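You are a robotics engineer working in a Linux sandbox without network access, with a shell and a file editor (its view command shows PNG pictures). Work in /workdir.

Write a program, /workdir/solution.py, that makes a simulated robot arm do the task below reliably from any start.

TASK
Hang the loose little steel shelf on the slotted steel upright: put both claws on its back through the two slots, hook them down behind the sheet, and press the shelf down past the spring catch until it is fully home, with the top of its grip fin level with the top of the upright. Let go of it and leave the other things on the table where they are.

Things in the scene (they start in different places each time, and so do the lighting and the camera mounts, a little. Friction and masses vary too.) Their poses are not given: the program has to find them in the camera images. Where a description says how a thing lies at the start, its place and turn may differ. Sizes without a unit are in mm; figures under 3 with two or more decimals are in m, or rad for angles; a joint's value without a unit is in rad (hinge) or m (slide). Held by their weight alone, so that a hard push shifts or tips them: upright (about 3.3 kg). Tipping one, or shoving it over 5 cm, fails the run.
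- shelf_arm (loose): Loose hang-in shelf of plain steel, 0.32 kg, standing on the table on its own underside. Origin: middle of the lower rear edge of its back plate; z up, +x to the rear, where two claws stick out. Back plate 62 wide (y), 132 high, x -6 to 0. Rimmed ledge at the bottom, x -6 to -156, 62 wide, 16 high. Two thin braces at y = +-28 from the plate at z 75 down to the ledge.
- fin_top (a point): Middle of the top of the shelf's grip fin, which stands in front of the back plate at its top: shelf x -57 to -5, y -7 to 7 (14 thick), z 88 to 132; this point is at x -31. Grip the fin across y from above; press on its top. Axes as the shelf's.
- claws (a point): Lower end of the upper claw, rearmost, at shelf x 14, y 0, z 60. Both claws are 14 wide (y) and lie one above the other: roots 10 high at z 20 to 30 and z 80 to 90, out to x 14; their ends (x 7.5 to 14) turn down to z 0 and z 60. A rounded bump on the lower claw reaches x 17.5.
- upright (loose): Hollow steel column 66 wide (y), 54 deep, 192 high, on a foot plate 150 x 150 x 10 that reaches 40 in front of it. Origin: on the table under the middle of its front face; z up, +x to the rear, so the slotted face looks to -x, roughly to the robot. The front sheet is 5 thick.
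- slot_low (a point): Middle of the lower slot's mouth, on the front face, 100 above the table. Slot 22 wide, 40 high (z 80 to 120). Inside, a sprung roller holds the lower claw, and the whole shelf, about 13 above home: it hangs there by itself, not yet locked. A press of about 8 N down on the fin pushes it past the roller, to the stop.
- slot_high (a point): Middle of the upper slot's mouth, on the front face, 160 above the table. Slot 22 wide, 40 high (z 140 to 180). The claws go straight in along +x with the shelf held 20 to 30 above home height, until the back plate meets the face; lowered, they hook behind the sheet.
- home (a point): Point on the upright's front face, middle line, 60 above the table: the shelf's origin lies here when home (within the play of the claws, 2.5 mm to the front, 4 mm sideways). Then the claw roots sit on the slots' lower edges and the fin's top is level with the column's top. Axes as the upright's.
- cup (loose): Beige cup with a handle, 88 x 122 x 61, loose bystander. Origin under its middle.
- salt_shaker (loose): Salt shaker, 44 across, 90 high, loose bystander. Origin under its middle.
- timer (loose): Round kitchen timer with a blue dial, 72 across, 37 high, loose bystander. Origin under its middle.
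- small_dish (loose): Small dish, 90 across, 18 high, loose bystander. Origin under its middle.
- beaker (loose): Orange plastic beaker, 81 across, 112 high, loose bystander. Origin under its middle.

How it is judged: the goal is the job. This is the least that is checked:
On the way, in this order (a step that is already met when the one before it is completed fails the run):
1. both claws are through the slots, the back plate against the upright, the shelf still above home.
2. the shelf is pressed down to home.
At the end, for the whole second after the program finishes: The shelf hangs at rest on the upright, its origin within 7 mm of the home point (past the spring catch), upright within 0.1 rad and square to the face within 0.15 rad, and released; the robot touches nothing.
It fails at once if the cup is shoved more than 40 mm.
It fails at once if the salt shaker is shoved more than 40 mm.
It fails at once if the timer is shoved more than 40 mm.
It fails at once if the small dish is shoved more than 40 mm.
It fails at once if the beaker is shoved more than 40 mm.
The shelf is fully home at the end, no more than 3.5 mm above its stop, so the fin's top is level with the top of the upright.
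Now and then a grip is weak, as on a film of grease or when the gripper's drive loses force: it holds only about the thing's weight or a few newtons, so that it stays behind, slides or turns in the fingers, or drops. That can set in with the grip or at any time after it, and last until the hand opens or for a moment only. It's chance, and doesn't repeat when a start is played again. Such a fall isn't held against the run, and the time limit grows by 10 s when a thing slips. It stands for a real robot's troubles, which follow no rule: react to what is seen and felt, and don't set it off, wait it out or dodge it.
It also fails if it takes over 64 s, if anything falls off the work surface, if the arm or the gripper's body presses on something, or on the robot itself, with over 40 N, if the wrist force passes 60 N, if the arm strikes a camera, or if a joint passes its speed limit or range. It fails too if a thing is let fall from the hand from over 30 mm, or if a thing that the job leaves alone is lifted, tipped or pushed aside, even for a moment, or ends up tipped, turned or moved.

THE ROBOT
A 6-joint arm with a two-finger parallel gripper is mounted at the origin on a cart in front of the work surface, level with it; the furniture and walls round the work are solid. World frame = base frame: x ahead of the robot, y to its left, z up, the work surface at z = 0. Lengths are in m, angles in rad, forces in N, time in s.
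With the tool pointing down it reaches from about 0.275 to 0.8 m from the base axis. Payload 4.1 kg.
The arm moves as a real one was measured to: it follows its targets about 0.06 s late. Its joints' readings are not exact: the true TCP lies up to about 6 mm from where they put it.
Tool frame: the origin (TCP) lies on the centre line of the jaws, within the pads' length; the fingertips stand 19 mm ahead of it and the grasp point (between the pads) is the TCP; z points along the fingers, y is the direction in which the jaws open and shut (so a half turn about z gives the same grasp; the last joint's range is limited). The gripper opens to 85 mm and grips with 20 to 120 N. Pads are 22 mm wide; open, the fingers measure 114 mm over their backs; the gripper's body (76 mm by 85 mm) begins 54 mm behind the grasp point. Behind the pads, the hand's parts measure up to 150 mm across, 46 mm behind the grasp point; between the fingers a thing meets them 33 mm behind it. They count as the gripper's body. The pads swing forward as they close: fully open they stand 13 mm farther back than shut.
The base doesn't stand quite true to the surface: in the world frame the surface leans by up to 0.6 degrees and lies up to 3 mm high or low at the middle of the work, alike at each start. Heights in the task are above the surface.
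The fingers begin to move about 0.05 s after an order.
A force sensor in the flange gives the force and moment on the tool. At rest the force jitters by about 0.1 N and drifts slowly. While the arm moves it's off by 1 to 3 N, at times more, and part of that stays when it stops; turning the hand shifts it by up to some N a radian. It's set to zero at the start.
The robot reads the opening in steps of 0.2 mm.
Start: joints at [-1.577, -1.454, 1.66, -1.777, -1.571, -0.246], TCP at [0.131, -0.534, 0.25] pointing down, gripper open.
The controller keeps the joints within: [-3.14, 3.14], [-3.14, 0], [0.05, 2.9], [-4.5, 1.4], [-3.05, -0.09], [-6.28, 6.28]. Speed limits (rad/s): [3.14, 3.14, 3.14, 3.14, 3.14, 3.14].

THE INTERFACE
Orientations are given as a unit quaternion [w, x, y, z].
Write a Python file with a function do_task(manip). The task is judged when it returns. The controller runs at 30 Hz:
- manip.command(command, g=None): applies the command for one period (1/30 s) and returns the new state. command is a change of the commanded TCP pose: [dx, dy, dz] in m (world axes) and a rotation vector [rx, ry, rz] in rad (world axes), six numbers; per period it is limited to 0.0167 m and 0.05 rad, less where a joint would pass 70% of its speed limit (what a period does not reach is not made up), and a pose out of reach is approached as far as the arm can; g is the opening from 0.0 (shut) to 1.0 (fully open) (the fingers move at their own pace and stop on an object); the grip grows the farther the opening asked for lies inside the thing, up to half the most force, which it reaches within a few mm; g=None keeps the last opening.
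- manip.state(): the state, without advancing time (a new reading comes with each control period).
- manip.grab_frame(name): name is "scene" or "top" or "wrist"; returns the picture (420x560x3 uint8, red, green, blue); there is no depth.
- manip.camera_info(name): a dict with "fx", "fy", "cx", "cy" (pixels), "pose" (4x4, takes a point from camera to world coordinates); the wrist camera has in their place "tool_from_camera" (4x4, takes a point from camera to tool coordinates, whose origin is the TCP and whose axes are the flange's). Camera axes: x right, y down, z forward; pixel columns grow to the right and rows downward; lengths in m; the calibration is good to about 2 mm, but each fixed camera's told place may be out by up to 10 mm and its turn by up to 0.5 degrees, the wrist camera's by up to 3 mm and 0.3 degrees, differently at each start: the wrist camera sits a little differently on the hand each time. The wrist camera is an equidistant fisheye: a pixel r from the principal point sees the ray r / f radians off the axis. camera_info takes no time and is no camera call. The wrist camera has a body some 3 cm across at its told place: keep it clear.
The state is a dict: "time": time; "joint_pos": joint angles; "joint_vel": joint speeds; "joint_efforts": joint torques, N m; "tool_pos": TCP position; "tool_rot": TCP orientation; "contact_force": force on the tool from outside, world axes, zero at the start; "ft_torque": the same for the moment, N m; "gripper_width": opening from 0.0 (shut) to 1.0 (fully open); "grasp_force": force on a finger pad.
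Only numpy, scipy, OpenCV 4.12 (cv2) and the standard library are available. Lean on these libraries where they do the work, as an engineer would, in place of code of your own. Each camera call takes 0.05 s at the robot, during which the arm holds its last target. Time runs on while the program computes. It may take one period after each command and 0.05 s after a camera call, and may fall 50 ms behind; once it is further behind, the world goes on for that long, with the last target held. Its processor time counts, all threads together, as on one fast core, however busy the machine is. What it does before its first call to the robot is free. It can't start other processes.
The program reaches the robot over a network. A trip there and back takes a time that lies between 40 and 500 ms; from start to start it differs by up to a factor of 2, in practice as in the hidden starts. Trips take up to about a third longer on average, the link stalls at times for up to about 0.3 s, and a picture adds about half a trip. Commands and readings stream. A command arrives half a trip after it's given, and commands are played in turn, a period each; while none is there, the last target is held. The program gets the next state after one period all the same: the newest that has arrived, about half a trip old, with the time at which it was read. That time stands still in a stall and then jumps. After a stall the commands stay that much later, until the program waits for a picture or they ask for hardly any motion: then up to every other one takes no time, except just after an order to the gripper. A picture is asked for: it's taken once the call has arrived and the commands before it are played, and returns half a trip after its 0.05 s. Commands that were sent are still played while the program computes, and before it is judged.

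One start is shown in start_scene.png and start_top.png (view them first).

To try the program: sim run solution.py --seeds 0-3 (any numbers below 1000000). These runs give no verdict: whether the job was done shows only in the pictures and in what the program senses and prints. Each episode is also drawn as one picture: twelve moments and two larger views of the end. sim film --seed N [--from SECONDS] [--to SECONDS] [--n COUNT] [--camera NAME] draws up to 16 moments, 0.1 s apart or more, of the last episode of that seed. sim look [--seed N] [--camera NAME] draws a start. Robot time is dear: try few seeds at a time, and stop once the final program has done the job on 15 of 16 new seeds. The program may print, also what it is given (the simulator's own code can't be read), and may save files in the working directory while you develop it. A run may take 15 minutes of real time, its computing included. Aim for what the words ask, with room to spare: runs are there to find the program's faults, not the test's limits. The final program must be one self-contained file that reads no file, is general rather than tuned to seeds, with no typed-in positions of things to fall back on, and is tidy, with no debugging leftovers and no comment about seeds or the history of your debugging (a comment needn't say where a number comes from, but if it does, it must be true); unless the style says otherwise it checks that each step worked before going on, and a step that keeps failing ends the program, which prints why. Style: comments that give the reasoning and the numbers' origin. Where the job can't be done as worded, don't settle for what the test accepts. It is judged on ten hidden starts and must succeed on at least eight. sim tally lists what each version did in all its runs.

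View /workdir/start_scene.png

View /workdir/start_top.png

```bash
cd /workdir; ls -la; sim --help; sim run --help; sim look --help; sim film --help; nproc; python3 -c "import cv2,scipy,numpy;print(cv2.__version__,scipy.__version__,numpy.__version__)"
```

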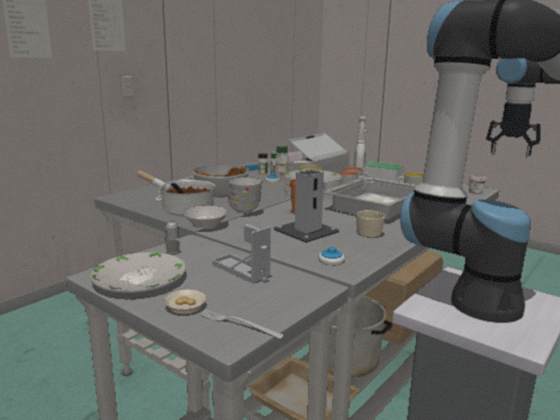

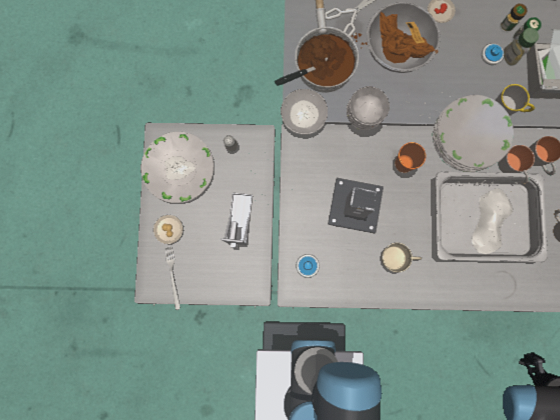

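```text
total 692
drwxr-xr-x  3 agent agent   4096 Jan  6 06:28 .
drwxr-xr-x 23 root  root    4096 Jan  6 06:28 ..
drwxr-xr-x  2 agent agent   4096 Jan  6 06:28 pics
-rw-r--r--  1 agent agent 381294 Jan  1  1970 start_scene.png
-rw-r--r--  1 agent agent 309649 Jan  1  1970 start_top.png
usage: sim [-h] {run,look,film,tally} ...

positional arguments:
  {run,look,film,tally}

options:
  -h, --help            show this help message and exit
usage: sim run [-h] [--seeds SEEDS] [--film] program

positional arguments:
  program

options:
  -h, --help     show this help message and exit
  --seeds SEEDS
  --film
usage: sim look [-h] [--seed SEED] [--camera CAMERA]

options:
  -h, --help       show this help message and exit
  --seed SEED
  --camera CAMERA
usage: sim film [-h] [--seed SEED] [--from START] [--to STOP] [--n N]
                [--camera CAMERA]

options:
  -h, --help       show this help message and exit
  --seed SEED
  --from START
  --to STOP
  --n N
  --camera CAMERA
4
4.12.0 1.16.1 2.3.5
```

```bash
cd /workdir; for s in 1 2 3; do sim look --seed $s; done; sim look --seed 1 --camera top; sim look --seed 1 --camera wrist; ls pics; sim tally
```

```text
picture: /workdir/pics/look_1.png
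picture: /workdir/pics/look_2.png
picture: /workdir/pics/look_3.png
picture: /workdir/pics/look_4.png
picture: /workdir/pics/look_5.png
look_1.png
look_2.png
look_3.png
look_4.png
look_5.png
no runs yet
```

View /workdir/pics/look_1.png

View /workdir/pics/look_2.png

View /workdir/pics/look_4.png

View /workdir/pics/look_5.png

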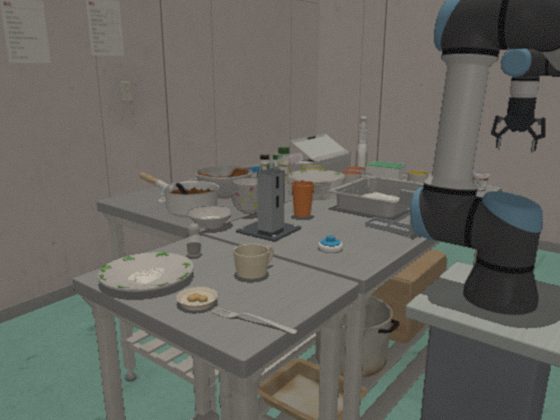

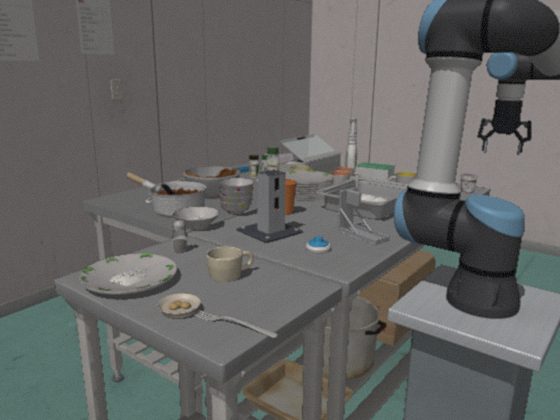

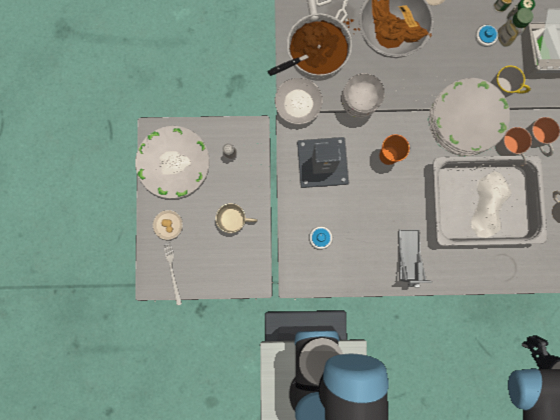

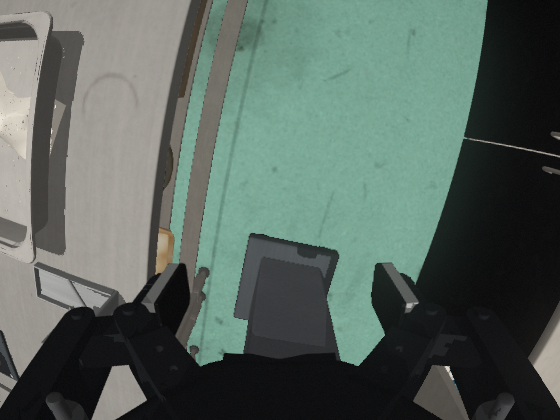

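```bash
cd /workdir; mkdir -p d; for s in $(seq 0 15); do p=$(sim look --seed $s --camera top | awk '{print $2}'); cp $p d/top_$s.png; done
python3 -c "
import cv2,numpy as np
im=[cv2.resize(cv2.imread(f'd/top_{s}.png')[90:320,170:480],None,fx=1.5,fy=1.5,interpolation=cv2.INTER_CUBIC) for s in range(16)]
cv2.imwrite('d/m.png',np.vstack([np.hstack(im[i*4:i*4+4]) for i in range(4)]))"
cat > p0.py <<'E'
import numpy as np,pickle,time
def do_task(m):
    np.set_printoptions(precision=4,suppress=True)
    for c in ['scene','top','wrist']: print(c,m.camera_info(c))
    print(m.state())
    for c in ['scene','top','wrist']:
        m.grab_frame(c); print(m.state()['time'])
    for i in range(12):
        s=m.command([0,0,0.003,0,0,0]); print(s['time'],s['tool_pos'],s['contact_force'])
    for i in range(20):
        s=m.command([0,0,0.0,0,0,0]); print(s['time'],s['tool_pos'],s['contact_force'])
E
sim run p0.py --seeds 0
```

View /workdir/d/m.png

```text
seed 0: ran (3.01 s)
  peaks (forces smoothed over 0.04 s; joint_speed as a share of its limit): {'wrist_N': 1.3, 'joint_speed': 0.07}
  printed:
    scene {'fx': 488.875141910476, 'fy': 488.875141910476, 'cx': 272.26223463804, 'cy': 211.6995580458745, 'pose': array([[-0.7991, -0.157 ,  0.5804, -0.2371],
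           [-0.6007,  0.2471, -0.7603,  1.0591],
           [-0.024 , -0.9562, -0.2918,  0.4958],
           [ 0.    ,  0.    ,  0.    ,  1.    ]])}
    top {'fx': 506.87981806268664, 'fy': 506.87981806268664, 'cx': 292.0705376008611, 'cy': 206.61012236393128, 'pose': array([[-0.0002, -0.9923,  0.1237,  0.3957],
           [-1.    ,  0.0002,  0.0001,  0.0796],
           [-0.0002, -0.1237, -0.9923,  1.5558],
           [ 0.    ,  0.    ,  0.    ,  1.    ]])}
    wrist {'fx': 325.19226210127806, 'fy': 325.19226210127806, 'cx': 281.8356755101268, 'cy': 208.49410049741553, 'tool_from_camera': array([[-0.0007, -0.9606, -0.2778,  0.0695],
           [ 1.    , -0.0007, -0.0001, -0.0008],
           [-0.0001, -0.2778,  0.9606, -0.124 ],
           [ 0.    ,  0.    ,  0.    ,  1.    ]])}
    {'time': 0.0, 'joint_pos': array([-1.5771, -1.4535,  1.66  , -1.7773, -1.5708, -0.2462]), 'joint_vel': array([ 0.0018, -0.0007, -0.0032, -0.0015, -0.0031, -0.0003]), 'joint_efforts': array([  0.0652, -27.8924, -22.681 ,  -2.527 ,   0.0049,   0.0019]), 'tool_pos': array([ 0.1306, -0.5342,  0.2503]), 'tool_rot': array([-0.    ,  0.7866, -0.6174, -0.    ]), 'contact_force': array([0., 0., 0.]), 'ft_torque': array([-0.0001, -0.0013,  0.0008]), 'grasp_force': 0.0, 'gripper_width': 1.0001405152224825}
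    0.15
    0.3417
    0.5417
    0.575 [ 0.1306 -0.5342  0.2503] [ 0.0347  0.0387 -0.1886]
    0.6083 [ 0.1306 -0.5342  0.2503] [0.1142 0.0659 0.2056]
    0.6417 [ 0.1306 -0.5342  0.2503] [-0.0999  0.0111  0.1363]
    0.675 [ 0.1306 -0.5342  0.2505] [-0.3378  0.0685 -1.7392]
    0.7083 [ 0.1306 -0.534   0.252 ] [-0.7644 -0.0715 -1.5002]
    0.7417 [ 0.1306 -0.5341  0.2547] [-0.8332 -0.0909 -0.9479]
    0.775 [ 0.1306 -0.5341  0.2577] [-0.9795  0.2461  0.0959]
    0.8083 [ 0.1306 -0.5342  0.2609] [-0.612  -0.2264 -0.3019]
    0.8417 [ 0.1306 -0.5342  0.264 ] [-0.1613 -0.3187 -0.2314]
    0.875 [ 0.1306 -0.5342  0.267 ] [-0.1927  0.0727 -0.5294]
    0.9083 [ 0.1306 -0.5343  0.27  ] [-0.1547 -0.2601 -0.8493]
    0.9417 [ 0.1306 -0.5343  0.273 ] [-0.3801 -0.7376 -0.6734]
    0.975 [ 0.1306 -0.5343  0.276 ] [-0.5706  0.0216 -0.6082]
    1.0083 [ 0.1306 -0.5342  0.279 ] [ 0.282   0.3123 -0.6858]
    1.0417 [ 0.1306 -0.5343  0.2821] [-0.0796  0.4255  0.0989]
    1.075 [ 0.1306 -0.5343  0.2848] [-0.3842  0.499   1.5629]
    1.1083 [ 0.1307 -0.5344  0.2863] [0.0256 0.1165 0.9076]
    1.1417 [ 0.1307 -0.5344  0.2867] [-0.0332  0.1833 -0.1425]
    1.175 [ 0.1306 -0.5343  0.2866] [-0.0303 -0.1878 -0.5272]
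    1.2083 [ 0.1306 -0.5343  0.2865] [ 0.0393  0.2121 -0.5361]
    1.2417 [ 0.1306 -0.5343  0.2864] [-0.0976  0.2079 -0.4699]
    1.275 [ 0.1306 -0.5343  0.2863] [ 0.0693 -0.0569 -0.2898]
    1.3083 [ 0.1306 -0.5342  0.2863] [-0.0424  0.121  -0.1094]
    1.3417 [ 0.1306 -0.5343  0.2863] [ 0.1615 -0.0056 -0.4407]
    1.375 [ 0.1306 -0.5343  0.2863] [ 0.1551 -0.0159 -0.2491]
    1.4083 [ 0.1306 -0.5342  0.2863] [ 0.2761  0.1245 -0.235 ]
    1.4417 [ 0.1306 -0.5342  0.2863] [-0.1429  0.0279 -0.4481]
    1.475 [ 0.1306 -0.5342  0.2863] [-0.0878 -0.0133 -0.4079]
    1.5083 [ 0.1306 -0.5342  0.2863] [ 0.1647  0.1403 -0.3191]
    1.5417 [ 0.1306 -0.5343  0.2863] [ 0.1626  0.0007 -0.3286]
    1.575 [ 0.1307 -0.5342  0.2863] [ 0.1491  0.1413 -0.2208]
    1.6083 [ 0.1306 -0.5342  0.2863] [ 0.0634  0.0935 -0.2008]
seed 0 drawn, picture: /workdir/pics/film_1_0.png
1 run
```

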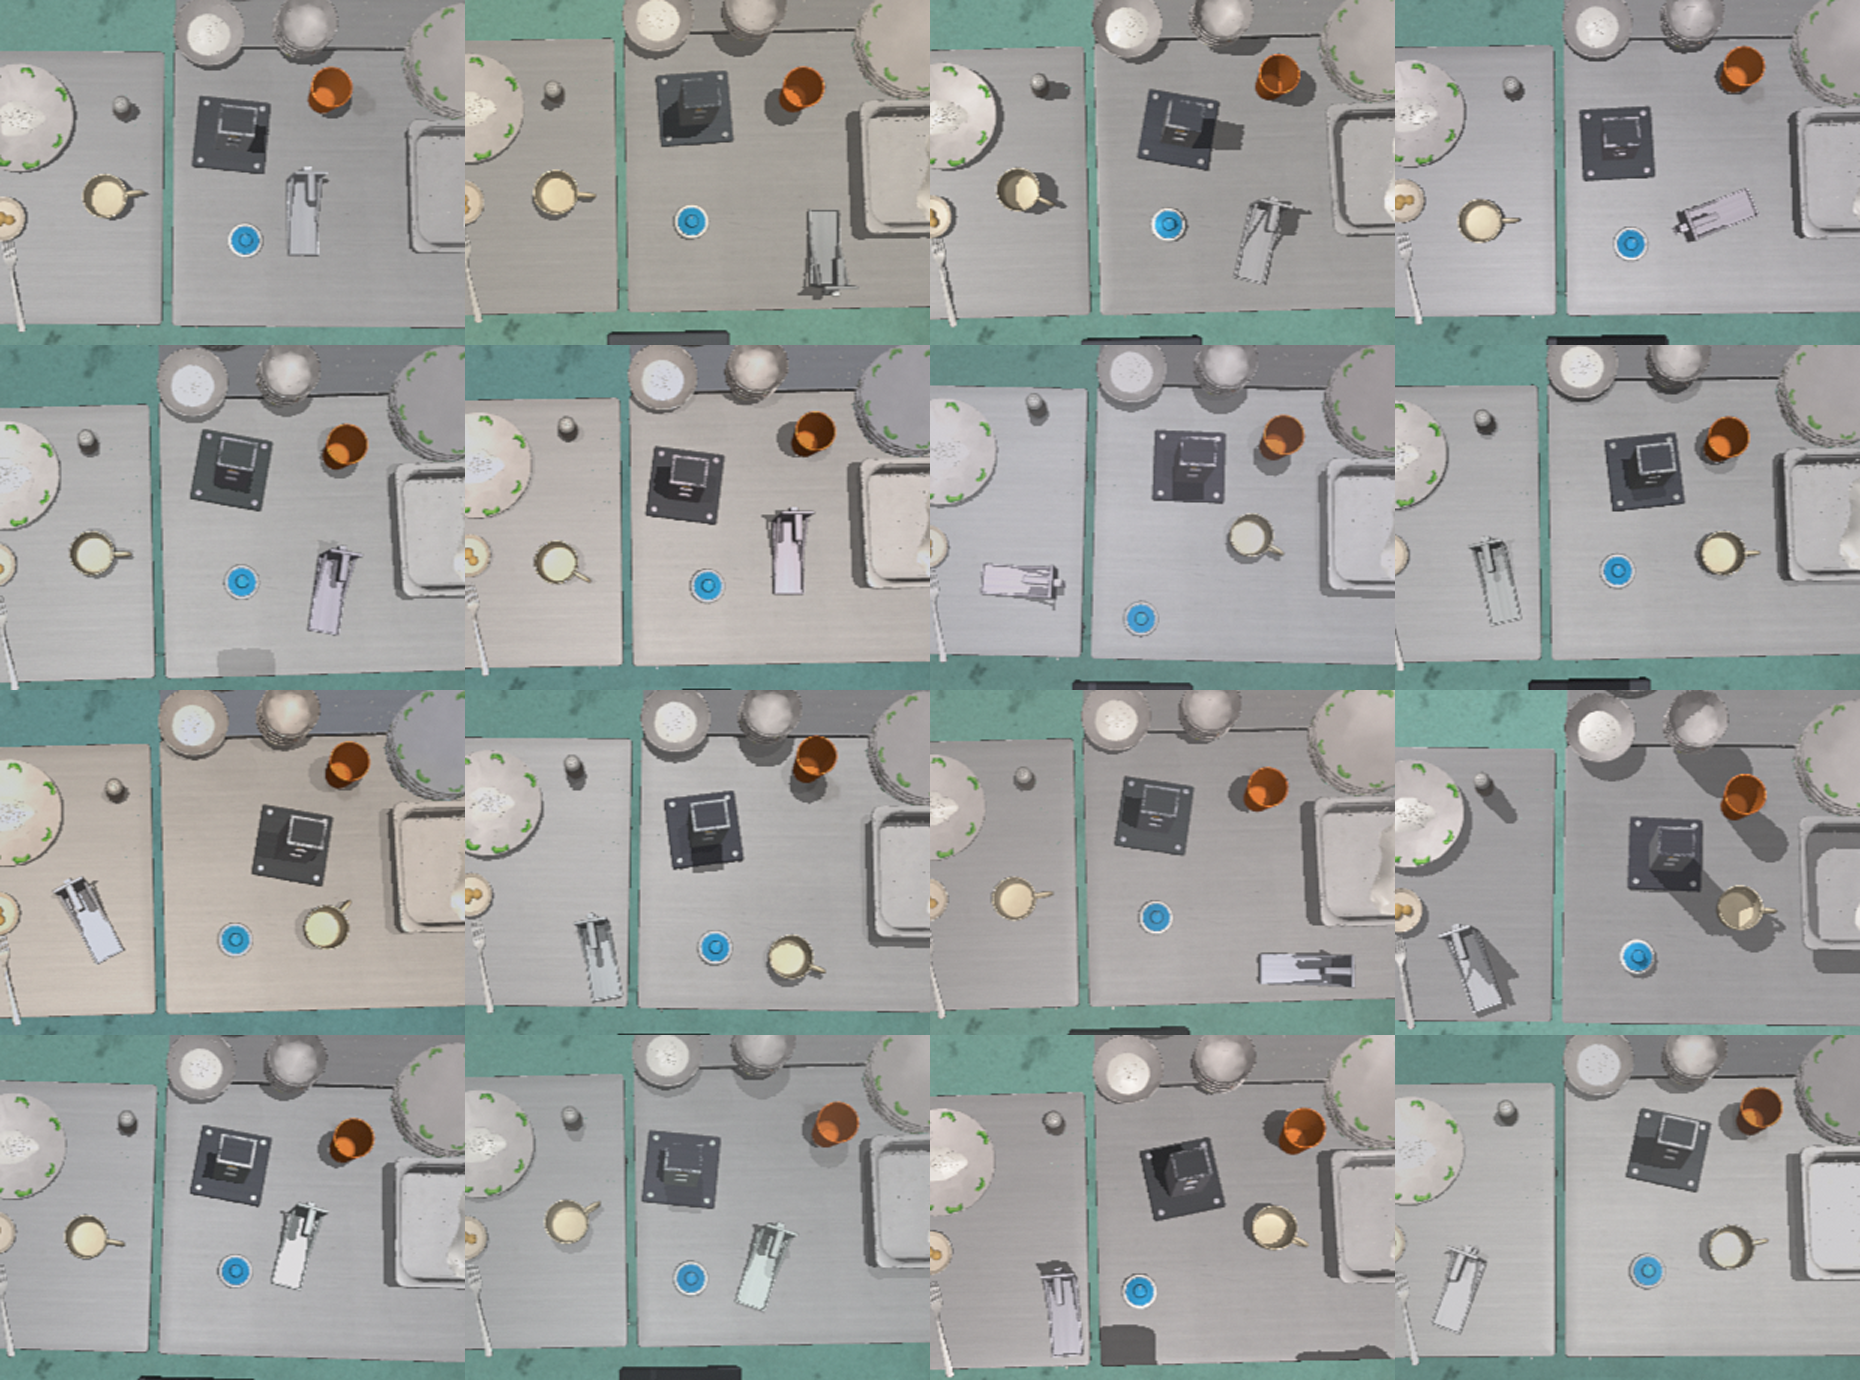

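```bash
cd /workdir; cat > p1.py <<'E'
import numpy as np,pickle,cv2
from scipy.spatial.transform import Rotation as Ro
def down(y): return Ro.from_euler('z',y)*Ro.from_euler('x',np.pi)
def do_task(m):
    s=m.state(); P=[s['tool_pos'].copy(),Ro.from_quat(s['tool_rot'],scalar_first=True)]
    out=[]
    def shot(c,name):
        im=m.grab_frame(c); s0=m.state(); s=m.command([0]*6)
        out.append(dict(name=name,cam=c,im=im,info=m.camera_info(c),st=s)); cv2.imwrite(f'd/a_{name}.png',im[...,::-1]); print(name,s0['time'],s['time'],s['tool_pos'],P[0],s['contact_force'],s['joint_pos'])
    def go(p,y,g=None):
        d=np.array(p)-P[0]; r=(down(y)*P[1].inv()).as_rotvec()
        n=int(max(np.linalg.norm(d)/0.008,np.linalg.norm(r)/0.025,12))
        u=(1-np.cos(np.linspace(0,np.pi,n+1)))/2
        for k in np.diff(u): m.command(np.r_[d*k,r*k],g)
        for k in range(10): m.command([0]*6)
        P[0]=np.array(p);P[1]=down(y)
    shot('top','top');shot('scene','scene')
    T=m.camera_info('top')
    def bp(u,v,z):
        d=T['pose'][:3,:3]@[(u-T['cx'])/T['fx'],(v-T['cy'])/T['fy'],1]; o=T['pose'][:3,3]; return o+d*(z-o[2])/d[2]
    f=bp(380.5,213,.132); u=bp(328,171,.192); print(f,u)
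    go([0.35,-0.35,0.33],-0.7)
    go([f[0]-.03,f[1],0.30],0); shot('wrist','s1')
    go([f[0]-.03,f[1],0.21],0,0.6); shot('wrist','s2')
    go([f[0],f[1],0.17],0); shot('wrist','s3')
    go([f[0],f[1],0.30],0)
    go([u[0]-0.16,u[1],0.30],0); shot('wrist','u1')
    go([u[0]-0.16,u[1],0.22],0); shot('wrist','u2')
    go([u[0]-0.10,u[1],0.20],0,0.17); shot('wrist','u3')
    pickle.dump(out,open('d/a.pkl','wb'))
E
sim run p1.py --seeds 0; python3 -c "
import cv2,numpy as np
im=[cv2.resize(cv2.imread(f'd/a_{s}.png'),None,fx=1.5,fy=1.5,interpolation=cv2.INTER_CUBIC) for s in 's1 s2 s3 u1 u2 u3'.split()]
cv2.imwrite('d/m.png',np.vstack([np.hstack(im[i*2:i*2+2]) for i in range(3)]))"
```

View /workdir/d/m.png

```text
seed 0: ran (10.9 s)
  peaks (forces smoothed over 0.04 s; joint_speed as a share of its limit): {'wrist_N': 2.87, 'joint_speed': 0.3}
  printed:
    top 0.15 0.1833 [ 0.13063704 -0.53424279  0.25031406] [ 0.13062125 -0.53423386  0.25029665] [ 0.07938846  0.12892296 -0.00973842] [-1.5771   -1.453512  1.659996 -1.777296 -1.570788 -0.246108]
    scene 0.375 0.4083 [ 0.130637   -0.53424995  0.25030066] [ 0.13062125 -0.53423386  0.25029665] [-0.21122005 -0.11235282  0.03883784] [-1.5771   -1.453476  1.659984 -1.777296 -1.570788 -0.246084]
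    [ 0.55490338 -0.17011338  0.132     ] [ 0.66381404 -0.01850828  0.192     ]
    s1 3.5417 3.575 [ 0.5249073  -0.17009561  0.30000758] [ 0.52490338 -0.17011338  0.3       ] [-7.56587177 -3.92486647 -0.13559059] [-0.558696 -1.465872  1.545684 -1.650588 -1.570752 -0.558684]
    s2 4.5083 4.5417 [ 0.5249298  -0.17009452  0.2100143 ] [ 0.52490338 -0.17011338  0.21      ] [-7.24693923 -3.68389627 -0.14664978] [-0.558672 -1.424892  1.733532 -1.879488 -1.570752 -0.558636]
    s3 5.475 5.5083 [ 0.55490934 -0.17011458  0.169996  ] [ 0.55490338 -0.17011338  0.17      ] [-7.56557453 -3.75393706  0.21615304] [-0.530448 -1.326132  1.721412 -1.966068 -1.570788 -0.530412]
    u1 7.5417 7.575 [ 0.50382545 -0.01852339  0.2999921 ] [ 0.50381404 -0.01850828  0.3       ] [-6.99977484 -3.76481416 -0.12585728] [-0.305772 -1.581444  1.66722  -1.656564 -1.570788 -0.3057  ]
    u2 8.5 8.5333 [ 0.50382475 -0.01853278  0.22001009] [ 0.50381404 -0.01850828  0.22      ] [-7.52935235 -3.62431413  0.32074816] [-0.305772 -1.545372  1.839    -1.864452 -1.570824 -0.305712]
    u3 9.4667 9.5 [ 0.56382941 -0.01852336  0.19998136] [ 0.56381404 -0.01850828  0.2       ] [-7.64713646 -3.72267778 -0.05565782] [-0.272664 -1.388628  1.71744  -1.899588 -1.5708   -0.272664]
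seed 0 drawn, picture: /workdir/pics/film_2_0.png
1 run
```

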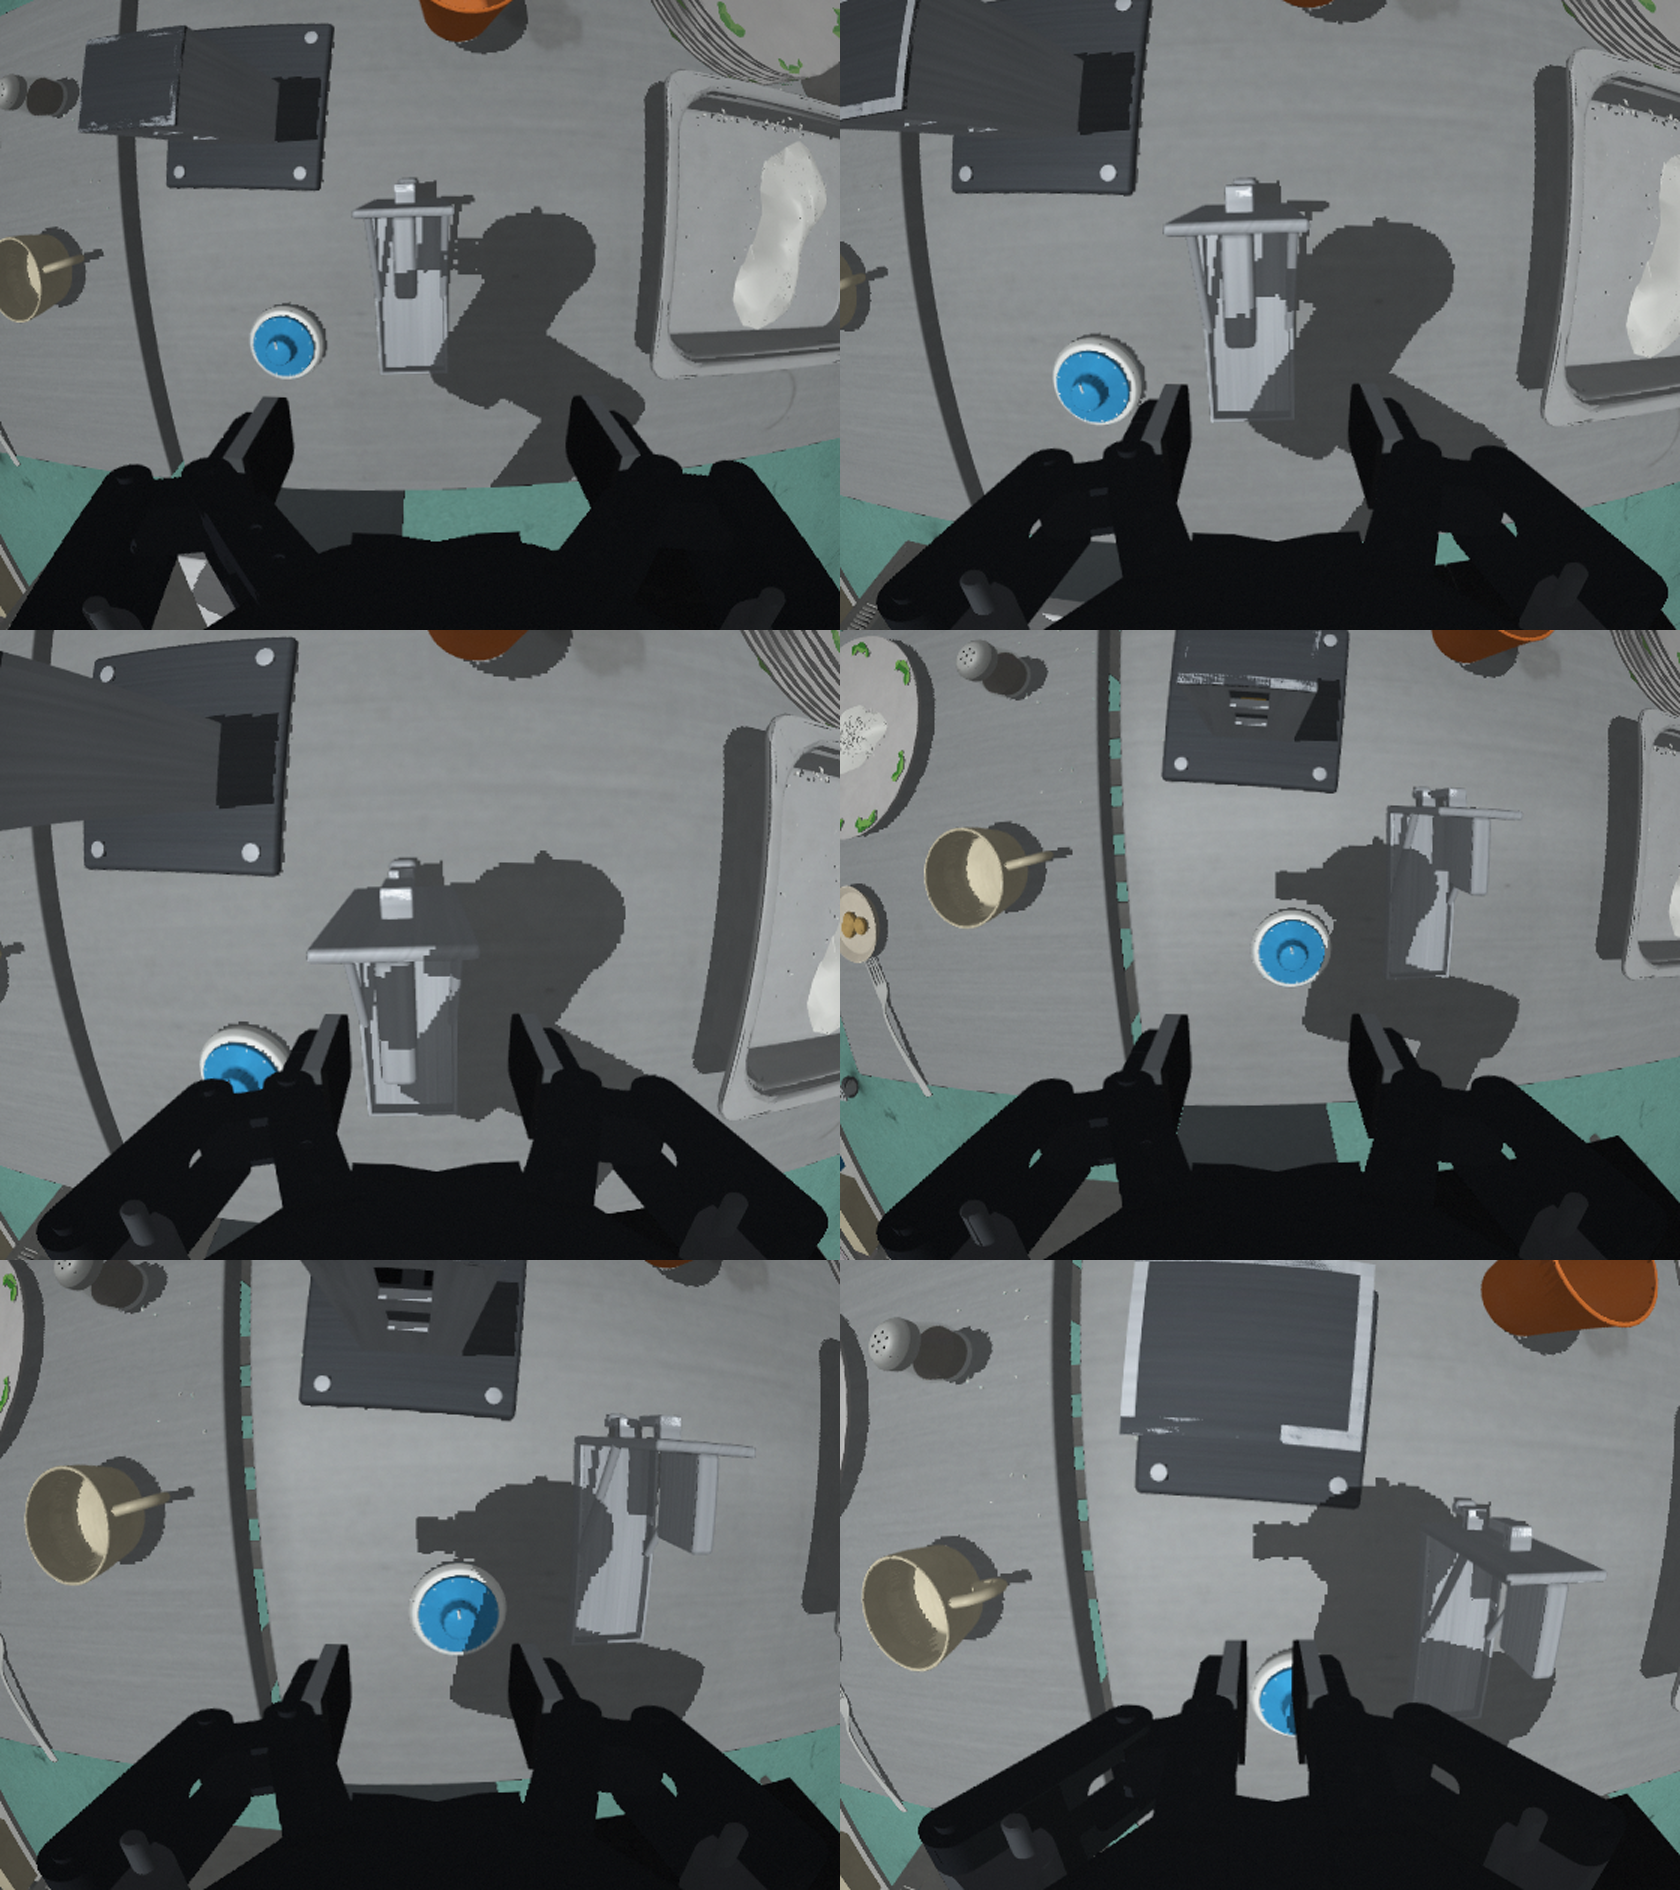

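```bash
cd /workdir; cat > vis.py <<'E'
import cv2
import numpy as np
from scipy.spatial.transform import Rotation

MM = 1e-3

def pose(pos=(0, 0, 0), rot=None):
    T = np.eye(4)
    T[:3, 3] = pos
    if rot is not None:
        T[:3, :3] = rot.as_matrix()
    return T

def flat_pose(x, y, z, yaw):
    return pose((x, y, z), Rotation.from_euler("z", yaw))

def apply(T, pts):
    return np.asarray(pts) @ T[:3, :3].T + T[:3, 3]

def yaw_of(T):
    return np.arctan2(T[1, 0], T[0, 0])

def wrap(a):
    return (a + np.pi) % (2 * np.pi) - np.pi

inv = np.linalg.inv

class Model:
    """A part as boxes (mm: x0, x1, y0, y1, z0, z1); their edges are what the cameras see."""

    def __init__(self, boxes, step):
        b = np.array(boxes, float).reshape(-1, 3, 2) * MM
        self.lo, self.hi = b[:, :, 0], b[:, :, 1]
        pts, dirs = [], []
        for box in b:
            for a in range(3):
                n = int(np.ceil((box[a, 1] - box[a, 0]) / (step * MM)))
                along = box[a, 0] + (np.arange(n) + 0.5) / n * (box[a, 1] - box[a, 0])
                for u in box[(a + 1) % 3]:
                    for v in box[(a + 2) % 3]:
                        pts.append(np.roll(np.c_[along, np.full(n, u), np.full(n, v)], a, axis=1))
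                        dirs.append(np.tile(np.eye(3)[a], (n, 1)))
        pts, dirs = np.vstack(pts), np.vstack(dirs)
        # An edge is real if one or three of the four quadrants round it are solid.
        u, v = np.roll(dirs, 1, axis=1), np.roll(dirs, 2, axis=1)
        solid = sum(self.contains(pts + 0.2 * MM * (i * u + j * v)) for i in (-1, 1) for j in (-1, 1))
        self.pts, self.dirs = pts[solid == 1], dirs[solid == 1]

    def contains(self, pts):
        return ((pts[:, None] > self.lo) & (pts[:, None] < self.hi)).all(2).any(1)

    def hides(self, pts, eye):
        ray = eye - pts
        ray[np.abs(ray) < 1e-9] = 1e-9
        a = (self.lo + 0.05 * MM - pts[:, None]) / ray[:, None]
        b = (self.hi - 0.05 * MM - pts[:, None]) / ray[:, None]
        near, far = np.minimum(a, b).max(2), np.maximum(a, b).min(2)
        return ((near < far) & (far > 0) & (near < 1)).any(1)

SHELF = Model([(-6, 0, -31, 31, 0, 132), (-156, -6, -31, 31, 0, 16), (-57, -5, -7, 7, 88, 132),
               (0, 14, -7, 7, 80, 90), (7.5, 14, -7, 7, 60, 80), (0, 14, -7, 7, 20, 30), (7.5, 14, -7, 7, 0, 20)], 4)
UPRIGHT = Model([(0, 54, -33, 33, 10, 192), (-40, 110, -75, 75, 0, 10)], 5)

class View:
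    def __init__(self, image, info, tool=None):
        self.image = image
        self.fisheye = tool is not None
        self.tool = tool
        self.pose = tool @ info["tool_from_camera"] if self.fisheye else np.array(info["pose"])
        self.f = np.array([info["fx"], info["fy"]])
        self.c = np.array([info["cx"], info["cy"]])

    def project(self, pts):
        p = apply(inv(self.pose), pts)
        if self.fisheye:
            r = np.hypot(p[..., 0], p[..., 1]) + 1e-12
            scale = np.arctan2(r, p[..., 2]) / r
        else:
            scale = 1 / p[..., 2]
        return p[..., :2] * scale[..., None] * self.f + self.c
    def back(self,uv,z):
        q=(np.array(uv,float)-self.c)/self.f
        if self.fisheye:
            r=np.linalg.norm(q); d=np.r_[q/r*np.sin(r),np.cos(r)]
        else: d=np.r_[q,1]
        d=self.pose[:3,:3]@d;o=self.pose[:3,3]; return o+d*(z-o[2])/d[2]
def tool_of(s): return pose(s['tool_pos'],Rotation.from_quat(s['tool_rot'],scalar_first=True))
def mk(o): return View(o['im'],o['info'],tool_of(o['st']) if o['cam']=='wrist' else None)
def draw(v,items,k=3):
    im=cv2.resize(v.image[...,::-1],None,fx=k,fy=k,interpolation=cv2.INTER_CUBIC).copy()
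    for M,T in items:
        ok=~M.hides(M.pts,apply(inv(T),v.pose[:3,3]))
        for p in v.project(apply(T,M.pts[ok])): cv2.circle(im,tuple(int(round(x)) for x in (p+.5)*k-.5),1,(0,0,255),-1)
    return im
E
cat > t.py <<'E'
from vis import *
import pickle
np.set_printoptions(precision=4,suppress=True)
D={o['name']:mk(o) for o in pickle.load(open('d/a.pkl','rb'))}
a=D['s3'].back((308/1.5,(957-630)/1.5),.132);b=D['s3'].back((478/1.5,(955-630)/1.5),.132);print(a,b,np.linalg.norm(a-b))
for p in [(97,849),(251,852),(264,657),(107,674)]: print(D['s3'].back((p[0]/1.5,(p[1]-630)/1.5),.01))
for p in [(85,868),(279,875),(297,638)]: print(D['s3'].back((p[0]/1.5,(p[1]-630)/1.5),.01))
for p in [(1119,1433),(1360,1450),(1375,1275)]: print(D['u3'].back(((p[0]-840)/1.5,(p[1]-1260)/1.5),.192))
ims=[cv2.resize(D[n].image[y:y+220,x:x+160,::-1],None,fx=4,fy=4,interpolation=cv2.INTER_CUBIC) for n,x,y in [('s2',190,90),('s3',185,130),('u3',370,120)]]
cv2.imwrite('d/m.png',np.hstack(ims))
E
python3 t.py
```

View /workdir/d/m.png

```text
[ 0.5723 -0.1285  0.132 ] [ 0.5731 -0.1887  0.132 ] 0.0601298710566426
[0.6089 0.0527 0.01  ]
[ 0.5996 -0.0653  0.01  ]
[ 0.72   -0.0747  0.01  ]
[0.7296 0.0418 0.01  ]
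[0.5966 0.0657 0.01  ]
[ 0.5849 -0.0826  0.01  ]
[ 0.7302 -0.095   0.01  ]
[0.6351 0.0217 0.192 ]
[ 0.6298 -0.0442  0.192 ]
[ 0.6799 -0.0485  0.192 ]
```

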